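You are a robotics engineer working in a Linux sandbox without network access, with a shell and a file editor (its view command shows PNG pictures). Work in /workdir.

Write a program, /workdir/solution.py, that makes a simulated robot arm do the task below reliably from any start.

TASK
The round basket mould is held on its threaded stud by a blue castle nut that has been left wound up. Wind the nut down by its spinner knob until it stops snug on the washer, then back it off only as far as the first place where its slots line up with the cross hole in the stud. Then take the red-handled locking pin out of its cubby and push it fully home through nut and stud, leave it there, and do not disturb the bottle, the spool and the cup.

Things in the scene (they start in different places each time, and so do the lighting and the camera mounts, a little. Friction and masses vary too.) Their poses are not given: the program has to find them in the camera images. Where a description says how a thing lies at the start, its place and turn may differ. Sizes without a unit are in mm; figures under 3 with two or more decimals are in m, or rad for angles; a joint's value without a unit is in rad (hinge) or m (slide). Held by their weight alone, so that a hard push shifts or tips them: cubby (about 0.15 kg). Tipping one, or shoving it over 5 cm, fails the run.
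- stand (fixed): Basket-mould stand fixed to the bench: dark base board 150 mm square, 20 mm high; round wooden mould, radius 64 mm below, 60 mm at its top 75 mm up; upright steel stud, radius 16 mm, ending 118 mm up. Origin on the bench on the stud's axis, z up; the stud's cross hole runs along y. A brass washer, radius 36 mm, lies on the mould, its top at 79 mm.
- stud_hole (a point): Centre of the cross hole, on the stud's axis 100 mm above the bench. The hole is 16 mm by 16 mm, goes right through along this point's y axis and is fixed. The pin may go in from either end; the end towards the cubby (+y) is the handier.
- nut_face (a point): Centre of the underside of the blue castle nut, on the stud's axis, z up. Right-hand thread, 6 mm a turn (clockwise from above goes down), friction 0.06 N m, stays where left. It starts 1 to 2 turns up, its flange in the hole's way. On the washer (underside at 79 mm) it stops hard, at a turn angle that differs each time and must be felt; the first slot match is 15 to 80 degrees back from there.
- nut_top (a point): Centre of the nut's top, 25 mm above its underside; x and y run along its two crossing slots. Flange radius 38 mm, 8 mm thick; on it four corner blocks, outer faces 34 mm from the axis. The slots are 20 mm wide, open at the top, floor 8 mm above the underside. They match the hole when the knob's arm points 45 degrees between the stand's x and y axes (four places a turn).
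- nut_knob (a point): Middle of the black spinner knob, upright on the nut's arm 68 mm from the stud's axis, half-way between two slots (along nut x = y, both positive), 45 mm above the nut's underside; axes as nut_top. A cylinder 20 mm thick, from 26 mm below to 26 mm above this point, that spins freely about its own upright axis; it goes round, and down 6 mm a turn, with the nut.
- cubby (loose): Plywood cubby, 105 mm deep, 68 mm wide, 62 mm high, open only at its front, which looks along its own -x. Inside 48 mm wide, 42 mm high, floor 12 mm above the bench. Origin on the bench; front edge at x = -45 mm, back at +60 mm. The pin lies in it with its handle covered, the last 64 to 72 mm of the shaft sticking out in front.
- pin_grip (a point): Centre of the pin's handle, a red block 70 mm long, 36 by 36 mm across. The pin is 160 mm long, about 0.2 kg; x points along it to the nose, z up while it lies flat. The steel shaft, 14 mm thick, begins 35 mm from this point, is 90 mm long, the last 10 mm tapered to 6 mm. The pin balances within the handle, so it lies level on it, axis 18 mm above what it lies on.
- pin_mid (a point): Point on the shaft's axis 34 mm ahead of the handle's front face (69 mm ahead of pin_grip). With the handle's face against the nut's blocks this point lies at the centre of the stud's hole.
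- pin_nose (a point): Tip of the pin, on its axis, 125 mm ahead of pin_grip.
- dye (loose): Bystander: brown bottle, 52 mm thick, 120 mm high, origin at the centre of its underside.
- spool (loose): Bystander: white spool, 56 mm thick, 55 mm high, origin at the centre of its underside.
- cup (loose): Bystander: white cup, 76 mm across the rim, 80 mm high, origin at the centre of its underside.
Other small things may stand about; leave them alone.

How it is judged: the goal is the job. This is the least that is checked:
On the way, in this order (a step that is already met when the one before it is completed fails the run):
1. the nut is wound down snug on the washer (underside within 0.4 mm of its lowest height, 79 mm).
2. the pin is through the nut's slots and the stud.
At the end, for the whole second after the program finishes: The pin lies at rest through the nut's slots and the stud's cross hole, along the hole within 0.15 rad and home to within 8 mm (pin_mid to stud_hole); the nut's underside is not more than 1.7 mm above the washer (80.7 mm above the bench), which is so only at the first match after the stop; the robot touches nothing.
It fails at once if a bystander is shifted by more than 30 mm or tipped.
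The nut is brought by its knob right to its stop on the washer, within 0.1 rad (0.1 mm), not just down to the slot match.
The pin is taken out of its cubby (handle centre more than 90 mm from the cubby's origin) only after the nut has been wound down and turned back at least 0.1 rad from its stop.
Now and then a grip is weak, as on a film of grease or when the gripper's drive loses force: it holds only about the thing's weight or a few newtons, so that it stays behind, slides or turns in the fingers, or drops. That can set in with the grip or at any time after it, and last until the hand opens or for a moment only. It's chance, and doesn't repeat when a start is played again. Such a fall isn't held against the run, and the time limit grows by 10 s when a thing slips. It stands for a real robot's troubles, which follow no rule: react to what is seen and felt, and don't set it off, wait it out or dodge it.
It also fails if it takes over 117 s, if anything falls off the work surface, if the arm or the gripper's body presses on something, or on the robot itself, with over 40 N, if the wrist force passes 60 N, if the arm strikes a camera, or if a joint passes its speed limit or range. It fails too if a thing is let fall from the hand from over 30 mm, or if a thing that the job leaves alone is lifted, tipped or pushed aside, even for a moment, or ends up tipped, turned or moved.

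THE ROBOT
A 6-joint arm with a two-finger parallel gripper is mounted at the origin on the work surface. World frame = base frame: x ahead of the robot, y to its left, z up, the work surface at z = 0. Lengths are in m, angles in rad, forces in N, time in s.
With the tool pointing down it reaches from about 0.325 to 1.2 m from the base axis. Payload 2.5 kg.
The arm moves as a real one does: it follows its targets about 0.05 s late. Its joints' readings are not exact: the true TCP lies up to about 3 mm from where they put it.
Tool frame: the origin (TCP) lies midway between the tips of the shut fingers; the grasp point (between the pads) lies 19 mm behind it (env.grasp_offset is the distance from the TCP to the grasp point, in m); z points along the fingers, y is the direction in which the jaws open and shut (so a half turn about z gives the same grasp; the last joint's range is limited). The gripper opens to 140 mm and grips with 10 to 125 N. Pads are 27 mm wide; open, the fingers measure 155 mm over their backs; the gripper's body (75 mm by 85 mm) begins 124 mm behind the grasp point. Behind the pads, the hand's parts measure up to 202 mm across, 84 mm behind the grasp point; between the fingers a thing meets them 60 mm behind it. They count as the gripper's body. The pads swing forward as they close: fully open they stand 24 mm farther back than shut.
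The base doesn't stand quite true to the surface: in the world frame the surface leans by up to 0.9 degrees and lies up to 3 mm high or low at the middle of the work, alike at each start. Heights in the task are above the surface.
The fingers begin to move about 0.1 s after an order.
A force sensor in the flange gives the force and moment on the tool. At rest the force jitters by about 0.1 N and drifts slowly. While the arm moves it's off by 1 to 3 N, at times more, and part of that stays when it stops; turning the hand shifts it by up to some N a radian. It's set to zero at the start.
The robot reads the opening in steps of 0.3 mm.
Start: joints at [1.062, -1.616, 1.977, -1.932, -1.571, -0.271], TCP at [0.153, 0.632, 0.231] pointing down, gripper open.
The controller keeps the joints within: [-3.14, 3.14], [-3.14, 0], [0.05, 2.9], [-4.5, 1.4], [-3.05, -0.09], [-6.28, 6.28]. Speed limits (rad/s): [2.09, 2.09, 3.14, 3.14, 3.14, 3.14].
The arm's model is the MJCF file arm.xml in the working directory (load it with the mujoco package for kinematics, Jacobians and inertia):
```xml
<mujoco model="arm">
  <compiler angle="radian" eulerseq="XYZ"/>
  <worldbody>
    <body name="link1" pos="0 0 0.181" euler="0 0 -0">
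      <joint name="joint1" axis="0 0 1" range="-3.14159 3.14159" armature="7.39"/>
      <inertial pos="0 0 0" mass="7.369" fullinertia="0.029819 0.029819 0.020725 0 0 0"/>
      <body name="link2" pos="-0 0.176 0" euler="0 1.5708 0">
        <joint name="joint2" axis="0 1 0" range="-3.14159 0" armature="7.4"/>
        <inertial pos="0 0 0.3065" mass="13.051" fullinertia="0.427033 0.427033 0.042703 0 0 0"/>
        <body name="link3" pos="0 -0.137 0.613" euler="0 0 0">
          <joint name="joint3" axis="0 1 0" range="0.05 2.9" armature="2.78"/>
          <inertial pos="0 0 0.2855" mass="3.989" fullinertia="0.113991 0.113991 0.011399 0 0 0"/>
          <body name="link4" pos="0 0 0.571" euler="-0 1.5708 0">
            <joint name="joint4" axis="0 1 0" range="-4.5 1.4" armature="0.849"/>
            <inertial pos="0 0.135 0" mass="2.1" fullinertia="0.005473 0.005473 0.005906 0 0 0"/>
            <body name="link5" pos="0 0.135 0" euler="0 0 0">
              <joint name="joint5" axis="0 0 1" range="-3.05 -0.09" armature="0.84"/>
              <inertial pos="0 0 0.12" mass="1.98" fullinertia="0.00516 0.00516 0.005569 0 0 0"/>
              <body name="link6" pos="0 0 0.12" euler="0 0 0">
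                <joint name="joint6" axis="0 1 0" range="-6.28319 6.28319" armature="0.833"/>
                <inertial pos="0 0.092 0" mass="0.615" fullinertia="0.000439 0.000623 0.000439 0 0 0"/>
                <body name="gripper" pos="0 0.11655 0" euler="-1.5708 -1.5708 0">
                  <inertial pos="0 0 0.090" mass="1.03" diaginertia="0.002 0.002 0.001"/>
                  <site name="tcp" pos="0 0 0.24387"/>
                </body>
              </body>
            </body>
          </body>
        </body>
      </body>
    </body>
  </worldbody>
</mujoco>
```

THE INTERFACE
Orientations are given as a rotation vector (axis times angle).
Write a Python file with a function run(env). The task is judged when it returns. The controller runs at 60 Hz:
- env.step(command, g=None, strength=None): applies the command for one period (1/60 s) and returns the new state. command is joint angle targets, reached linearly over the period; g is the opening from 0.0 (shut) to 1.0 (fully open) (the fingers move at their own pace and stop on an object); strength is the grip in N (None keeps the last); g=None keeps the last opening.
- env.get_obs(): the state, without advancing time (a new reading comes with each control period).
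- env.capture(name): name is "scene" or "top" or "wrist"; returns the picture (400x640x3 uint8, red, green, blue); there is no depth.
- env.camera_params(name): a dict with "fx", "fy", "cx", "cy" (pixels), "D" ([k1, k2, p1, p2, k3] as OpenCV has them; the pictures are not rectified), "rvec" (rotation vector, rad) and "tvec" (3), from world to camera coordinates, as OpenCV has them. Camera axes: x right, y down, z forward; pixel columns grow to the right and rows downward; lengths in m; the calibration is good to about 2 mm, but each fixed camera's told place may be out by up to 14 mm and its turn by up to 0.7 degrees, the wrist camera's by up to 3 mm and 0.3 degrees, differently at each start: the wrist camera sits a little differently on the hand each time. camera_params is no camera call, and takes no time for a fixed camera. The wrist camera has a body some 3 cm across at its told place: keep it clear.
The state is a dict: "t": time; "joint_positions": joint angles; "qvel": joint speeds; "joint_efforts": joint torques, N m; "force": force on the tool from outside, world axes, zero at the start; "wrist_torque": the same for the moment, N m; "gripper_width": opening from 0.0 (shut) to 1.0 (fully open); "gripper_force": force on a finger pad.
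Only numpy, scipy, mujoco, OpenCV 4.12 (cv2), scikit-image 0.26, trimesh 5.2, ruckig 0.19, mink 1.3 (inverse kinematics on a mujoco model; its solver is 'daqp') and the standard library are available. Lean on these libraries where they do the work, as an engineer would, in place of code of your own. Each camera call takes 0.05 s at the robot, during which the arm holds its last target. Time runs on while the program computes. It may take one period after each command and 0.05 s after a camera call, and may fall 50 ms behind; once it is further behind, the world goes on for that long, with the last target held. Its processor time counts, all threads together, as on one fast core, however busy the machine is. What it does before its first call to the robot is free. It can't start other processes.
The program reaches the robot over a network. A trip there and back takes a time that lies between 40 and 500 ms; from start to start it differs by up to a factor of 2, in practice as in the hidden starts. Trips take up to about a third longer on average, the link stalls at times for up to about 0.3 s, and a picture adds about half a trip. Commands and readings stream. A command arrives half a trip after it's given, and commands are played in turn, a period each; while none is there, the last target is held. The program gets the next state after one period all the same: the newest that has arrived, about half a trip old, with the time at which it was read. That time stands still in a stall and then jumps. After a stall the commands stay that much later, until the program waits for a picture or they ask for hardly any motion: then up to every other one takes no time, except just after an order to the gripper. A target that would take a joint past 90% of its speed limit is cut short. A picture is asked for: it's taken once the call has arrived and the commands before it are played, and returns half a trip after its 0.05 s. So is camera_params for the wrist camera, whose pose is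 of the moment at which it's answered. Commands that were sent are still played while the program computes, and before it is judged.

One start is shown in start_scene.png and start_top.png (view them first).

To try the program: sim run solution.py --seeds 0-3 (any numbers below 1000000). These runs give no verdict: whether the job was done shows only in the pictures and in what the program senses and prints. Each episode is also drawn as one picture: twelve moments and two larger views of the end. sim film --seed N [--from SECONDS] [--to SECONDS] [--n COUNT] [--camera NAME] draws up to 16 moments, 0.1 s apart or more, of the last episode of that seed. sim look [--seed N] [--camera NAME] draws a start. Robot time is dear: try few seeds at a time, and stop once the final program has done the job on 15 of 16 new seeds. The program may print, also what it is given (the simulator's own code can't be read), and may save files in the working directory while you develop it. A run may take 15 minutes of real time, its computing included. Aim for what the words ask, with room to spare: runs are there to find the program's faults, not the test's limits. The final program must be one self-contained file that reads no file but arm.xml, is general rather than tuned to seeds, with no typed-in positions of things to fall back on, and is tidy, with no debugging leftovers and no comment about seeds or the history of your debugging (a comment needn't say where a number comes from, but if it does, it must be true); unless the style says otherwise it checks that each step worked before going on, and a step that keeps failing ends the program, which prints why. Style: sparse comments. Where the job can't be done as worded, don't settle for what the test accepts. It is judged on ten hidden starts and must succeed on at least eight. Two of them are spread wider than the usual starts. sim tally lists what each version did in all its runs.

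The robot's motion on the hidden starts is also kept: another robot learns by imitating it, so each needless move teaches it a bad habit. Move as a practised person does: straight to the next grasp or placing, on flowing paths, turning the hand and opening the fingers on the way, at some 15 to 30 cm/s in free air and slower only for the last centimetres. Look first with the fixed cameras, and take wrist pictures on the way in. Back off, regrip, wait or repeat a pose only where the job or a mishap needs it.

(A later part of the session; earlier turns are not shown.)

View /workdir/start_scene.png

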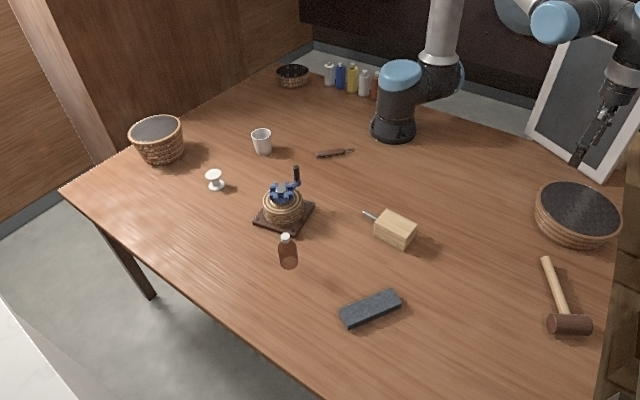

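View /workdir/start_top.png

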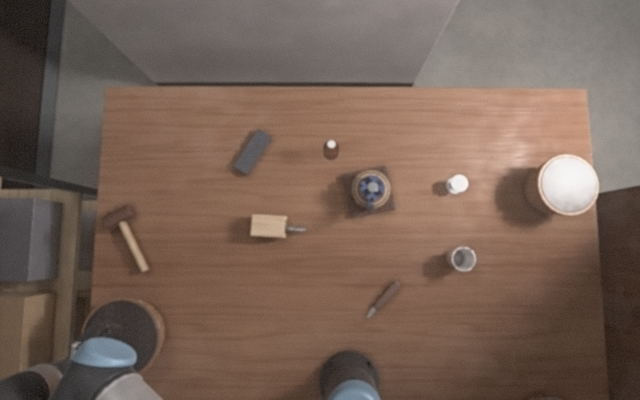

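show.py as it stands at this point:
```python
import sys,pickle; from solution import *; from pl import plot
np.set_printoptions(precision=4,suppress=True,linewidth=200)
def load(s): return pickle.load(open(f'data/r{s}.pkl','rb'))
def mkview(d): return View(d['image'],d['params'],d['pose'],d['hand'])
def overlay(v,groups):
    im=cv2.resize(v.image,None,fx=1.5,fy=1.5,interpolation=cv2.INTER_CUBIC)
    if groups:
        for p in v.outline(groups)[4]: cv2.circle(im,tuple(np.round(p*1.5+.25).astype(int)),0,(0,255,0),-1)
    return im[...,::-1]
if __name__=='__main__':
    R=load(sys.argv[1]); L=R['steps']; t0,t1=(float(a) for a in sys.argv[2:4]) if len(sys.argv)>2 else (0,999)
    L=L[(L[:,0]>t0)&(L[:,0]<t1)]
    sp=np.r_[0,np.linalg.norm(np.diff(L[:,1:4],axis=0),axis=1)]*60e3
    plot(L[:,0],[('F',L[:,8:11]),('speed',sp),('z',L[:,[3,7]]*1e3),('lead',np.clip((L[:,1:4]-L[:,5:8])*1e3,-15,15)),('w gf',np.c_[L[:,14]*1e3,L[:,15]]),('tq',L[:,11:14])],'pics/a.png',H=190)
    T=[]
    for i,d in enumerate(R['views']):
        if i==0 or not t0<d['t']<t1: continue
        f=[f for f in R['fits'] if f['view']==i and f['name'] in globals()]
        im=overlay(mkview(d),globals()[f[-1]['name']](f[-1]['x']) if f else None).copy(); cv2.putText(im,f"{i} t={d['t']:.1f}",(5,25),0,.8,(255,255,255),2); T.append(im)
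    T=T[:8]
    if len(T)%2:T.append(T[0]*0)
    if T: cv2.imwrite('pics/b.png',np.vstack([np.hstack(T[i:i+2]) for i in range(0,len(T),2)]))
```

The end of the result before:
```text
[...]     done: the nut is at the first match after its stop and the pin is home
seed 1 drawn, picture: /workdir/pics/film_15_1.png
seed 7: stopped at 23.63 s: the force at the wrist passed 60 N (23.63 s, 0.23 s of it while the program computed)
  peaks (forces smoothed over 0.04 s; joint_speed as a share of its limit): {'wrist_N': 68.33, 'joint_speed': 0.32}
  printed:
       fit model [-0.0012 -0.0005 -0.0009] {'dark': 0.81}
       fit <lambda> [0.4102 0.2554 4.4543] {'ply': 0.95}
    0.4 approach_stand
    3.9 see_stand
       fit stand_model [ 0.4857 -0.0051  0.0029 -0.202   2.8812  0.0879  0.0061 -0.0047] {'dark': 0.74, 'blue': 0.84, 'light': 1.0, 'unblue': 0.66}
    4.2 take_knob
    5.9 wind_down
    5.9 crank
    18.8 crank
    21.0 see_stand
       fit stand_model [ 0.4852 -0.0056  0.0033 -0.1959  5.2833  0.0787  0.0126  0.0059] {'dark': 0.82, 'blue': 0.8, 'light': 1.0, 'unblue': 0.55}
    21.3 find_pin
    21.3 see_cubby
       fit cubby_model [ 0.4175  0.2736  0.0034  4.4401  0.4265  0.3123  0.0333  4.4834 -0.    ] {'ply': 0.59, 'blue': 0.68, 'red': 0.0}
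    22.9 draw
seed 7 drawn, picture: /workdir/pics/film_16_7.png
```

```bash
cd /workdir; python show.py 5 16 34; cp pics/a.png pics/c.png; cp pics/b.png pics/d.png; python show.py 7; cp pics/b.png pics/e.png; python show.py 1 0 27; python - <<'E'
import cv2,numpy as np
cv2.imwrite('pics/e.png',np.vstack([cv2.imread('pics/e.png'),cv2.imread('pics/b.png')[:600]]))
E
```

View /workdir/pics/c.png

View /workdir/pics/d.png

View /workdir/pics/e.png

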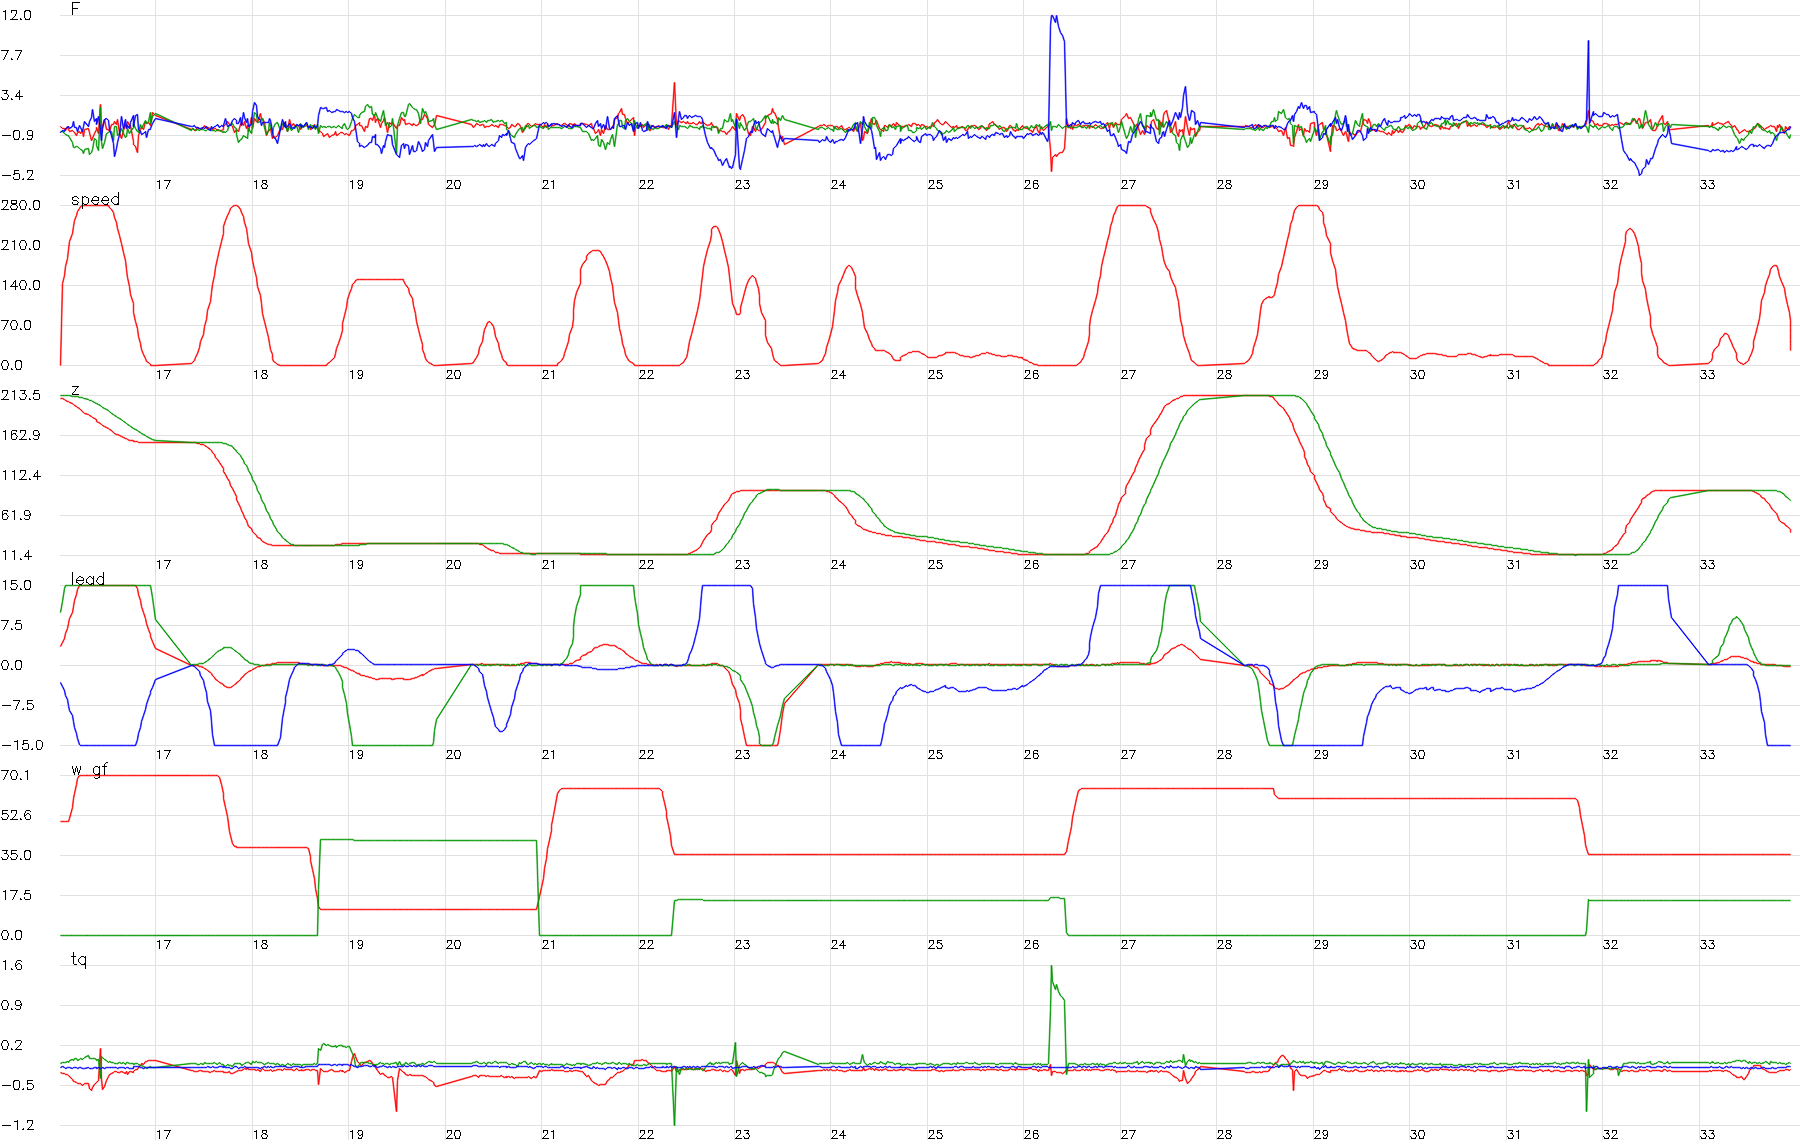

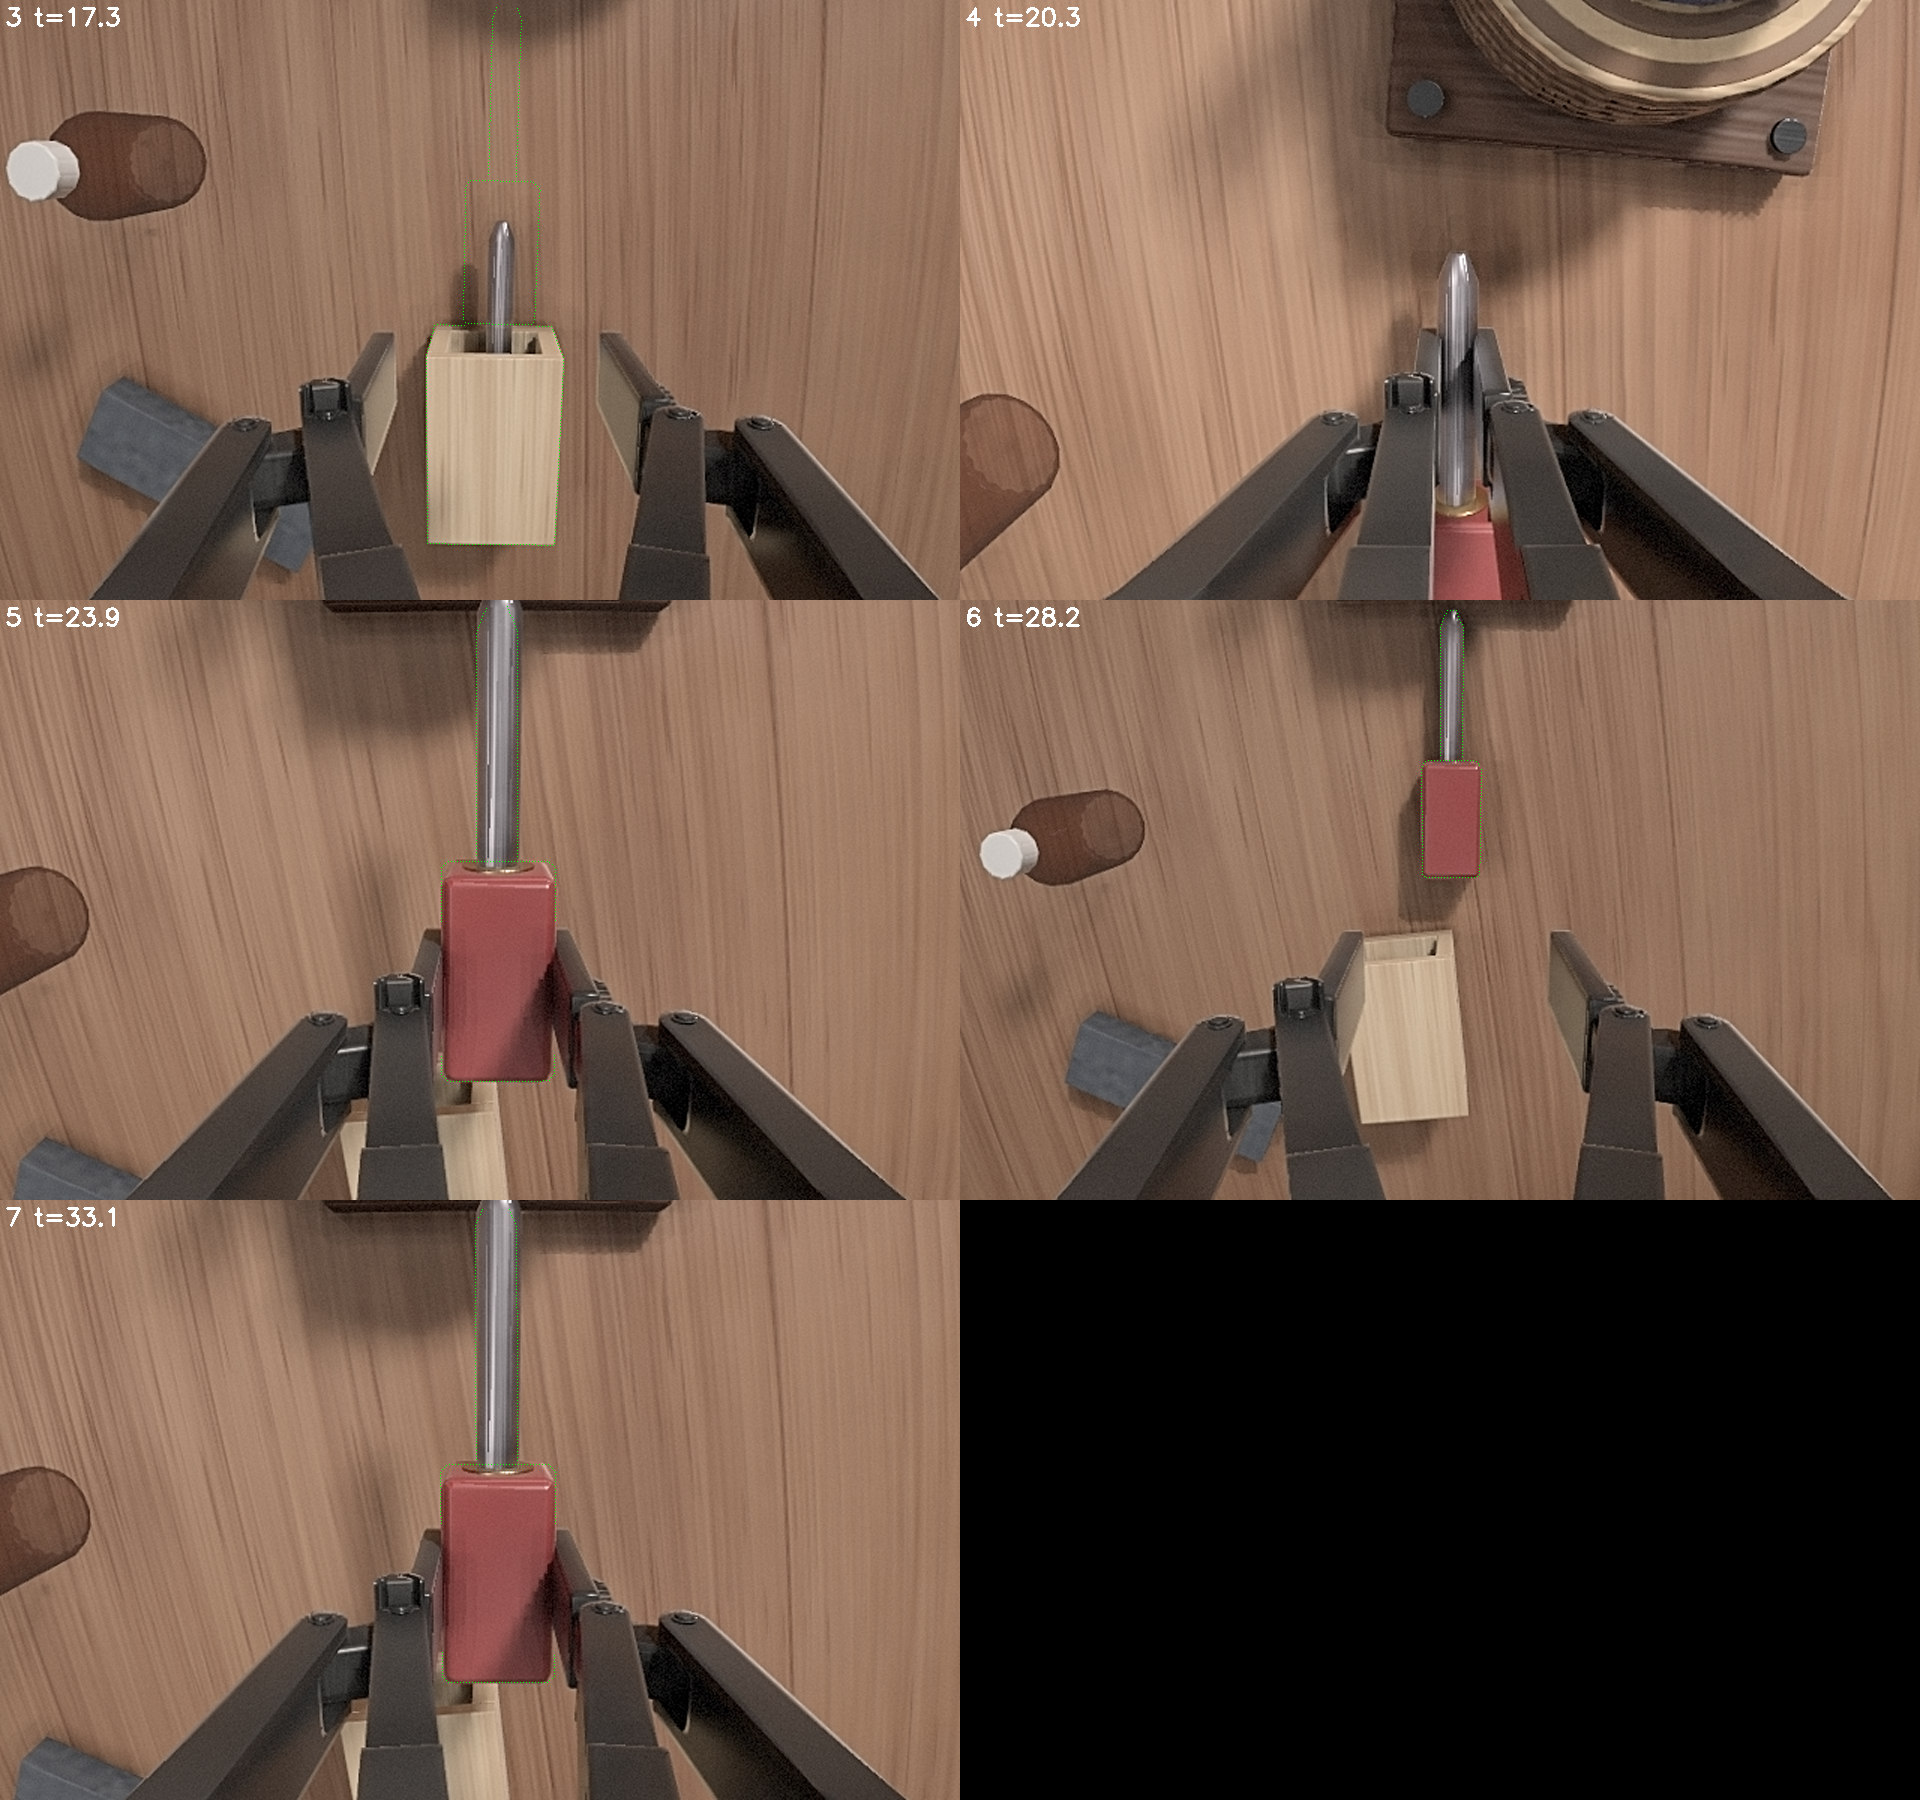

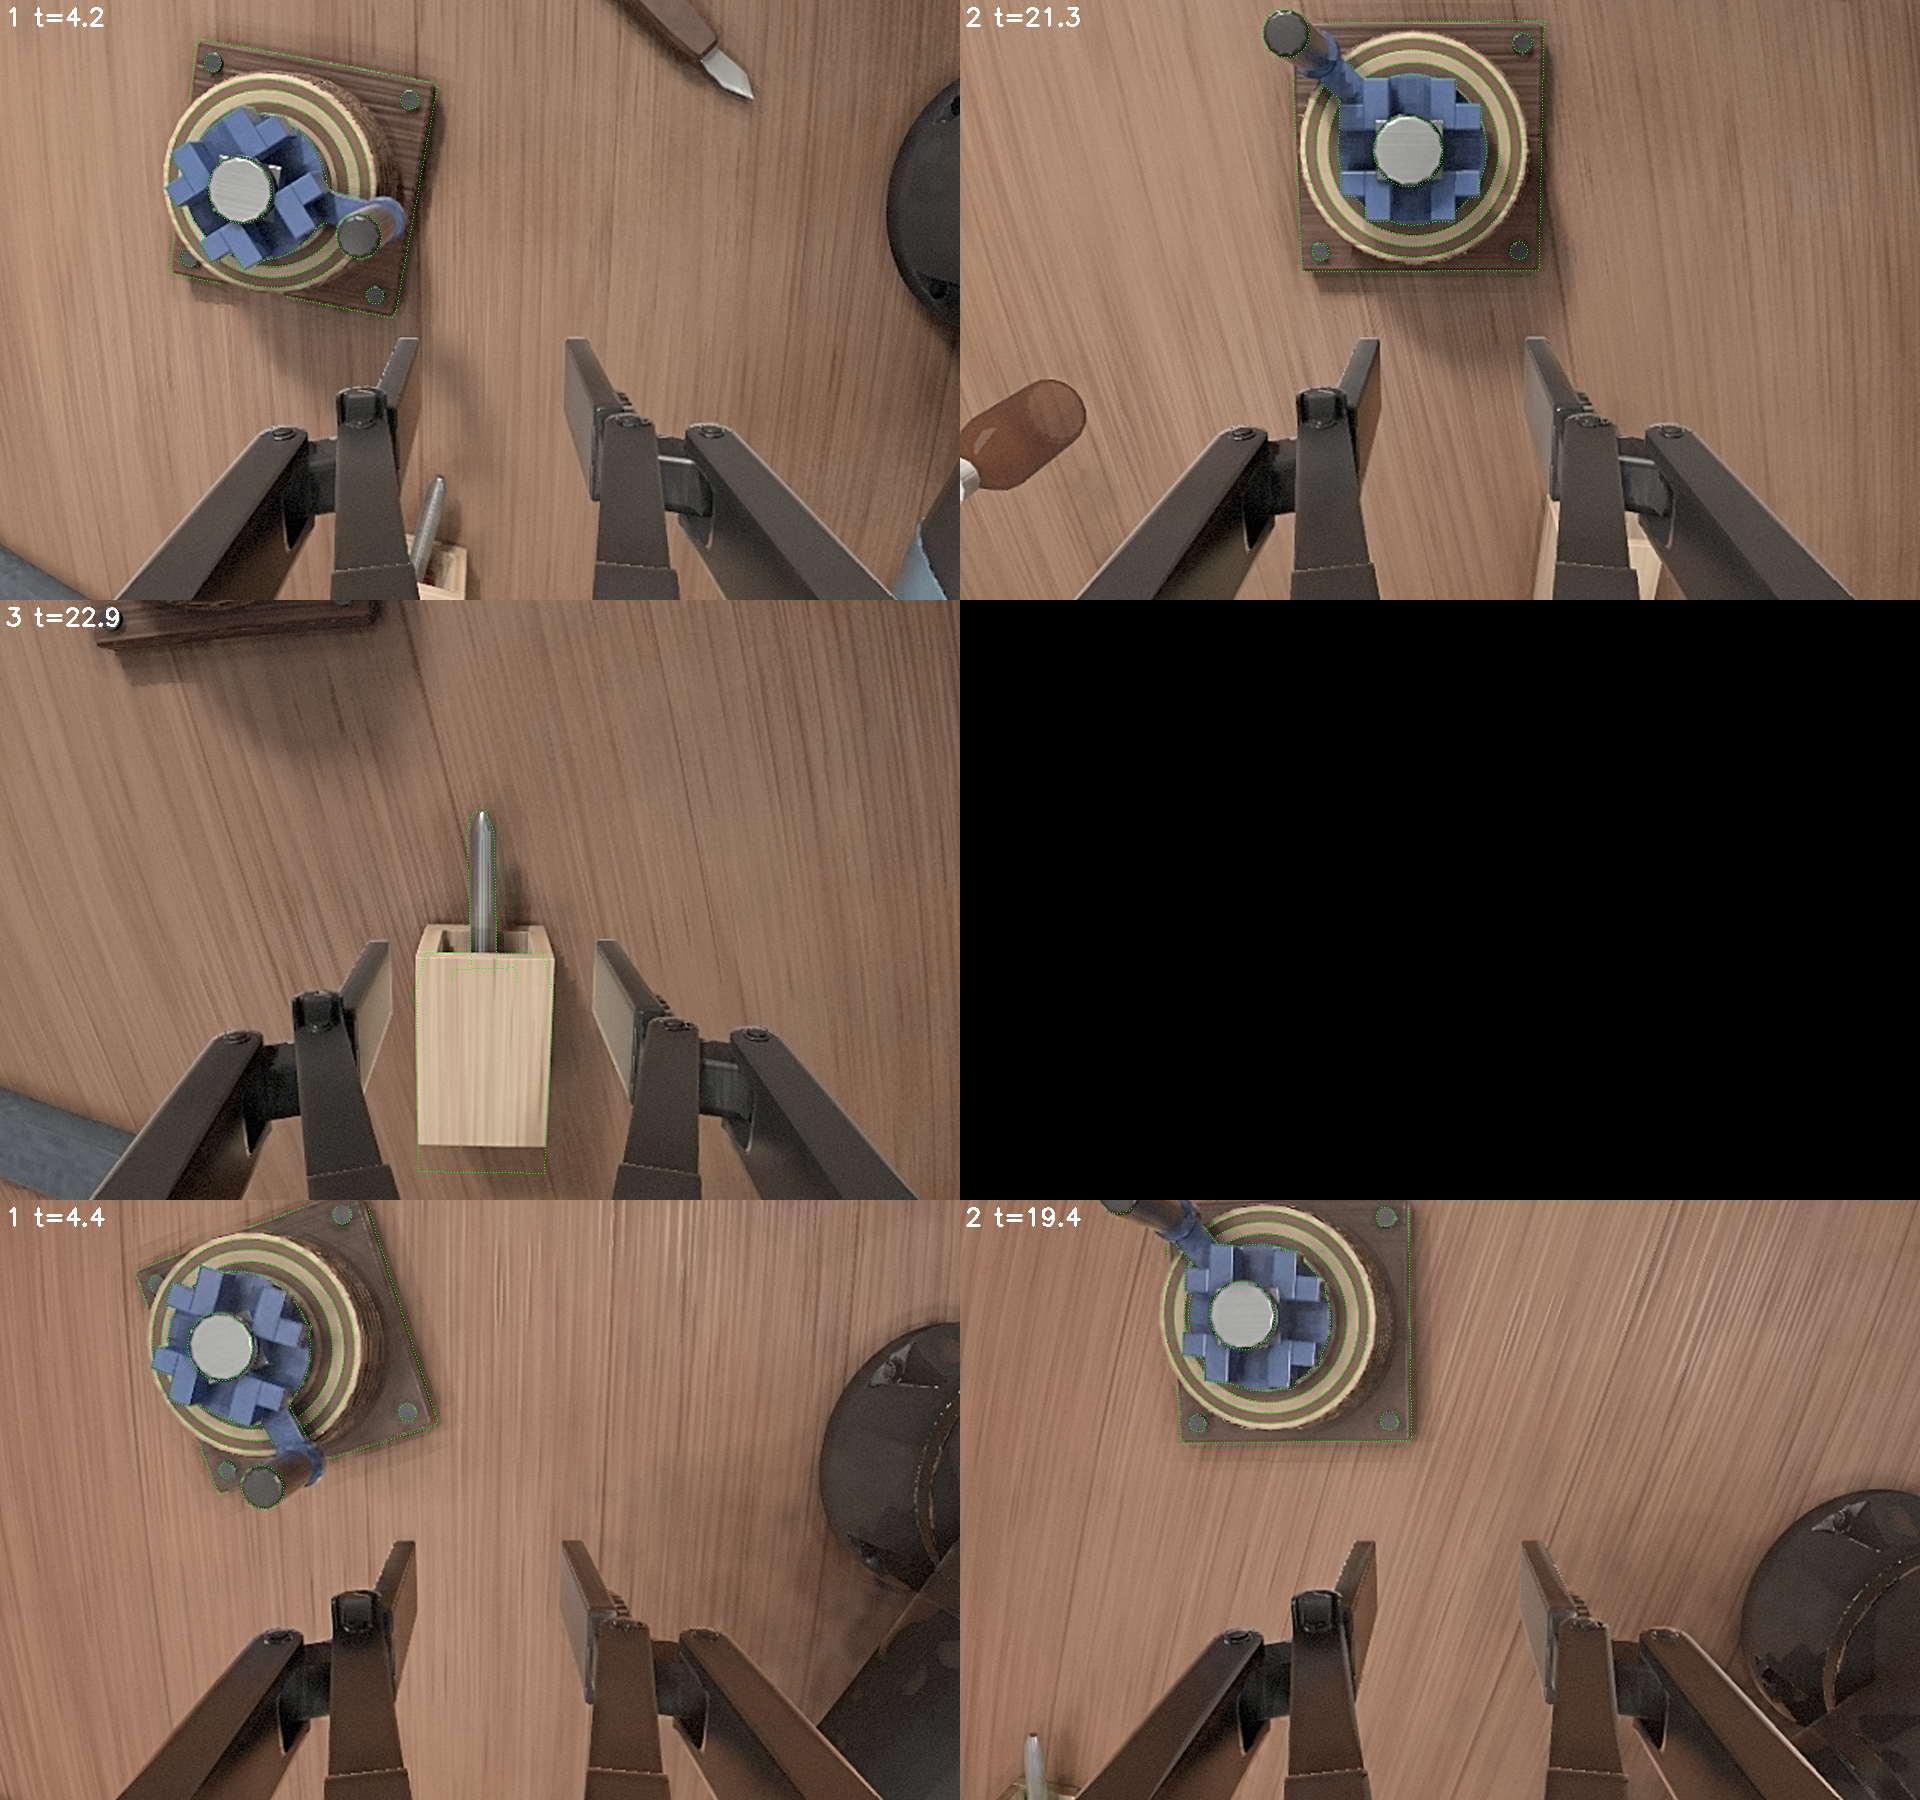

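```bash
cd /workdir; cat > st.py <<'E'
from show import *
def peaks(R):
    L=R['steps']; F=np.linalg.norm(L[:,8:11],axis=1); M=R['marks']; out=[]
    for a,b in zip(M,M[1:]+[(0,0,len(L))]):
        if b[2]>a[2] and F[a[2]:b[2]].max()>13: i=a[2]+F[a[2]:b[2]].argmax(); out.append(f'{a[1]}@{L[i,0]:.1f}:{F[i]:.0f}')
    return out
def truths(R):
    "(view index, fit, true nut height)"
    L=R['steps']; M=R['marks']; out=[]
    F=[f for f in R['fits'] if f['name']=='stand_model']
    cr=[(i,m) for i,m in enumerate(M) if m[1]=='wind_down']
    tot=0; segs=[]
    for i,m in cr:
        e=next((k[2] for k in M[i+1:] if k[1] not in('crank',)),len(L)); S=L[m[2]:e]; c=m[4]['axis']
        th=np.unwrap(np.arctan2(*(S[:,5:7]-c[:2]).T[::-1])); ft=(S[:,8:11]*heading(th+np.pi/2)).sum(1); j=th.argmin()
        f=[f for f in F if R['views'][f['view']]['t']<=m[0]][-1]
        segs.append((f,th[0]-th[j]-ft[j]/3500/.068,ft[j]>8,th[0]-th[-1]))
    rest=None
    for f,turn,hit,net in segs[::-1]:
        rest=turn if hit else (None if rest is None else rest+net)
        if rest is not None: out.append((f,.079+rest*THREAD))
    return out[::-1]
if __name__=='__main__':
    for s in sys.argv[1:]:
        R=load(s); print(s,peaks(R),[(round(f['x'][5]*1e3,2),round(h*1e3,2)) for f,h in truths(R)])
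E
python st.py 5 1 7; python show.py 1 43 52;cp pics/a.png pics/c.png; python show.py 5 33 44
```

View /workdir/pics/c.png

```text
5 ['crank@12.5:24', 'crank@12.6:24', 'lay_down@75.8:50'] [(np.float64(86.58), np.float64(86.34))]
1 ['crank@6.9:17', 'crank@23.9:22', 'crank@23.9:22', 'lay_down@38.1:44'] [(np.float64(85.6), np.float64(88.23)), (np.float64(80.18), np.float64(79.75))]
7 ['take_knob@5.8:19', 'crank@18.8:27', 'crank@18.8:27'] [(np.float64(87.87), np.float64(89.19))]
```

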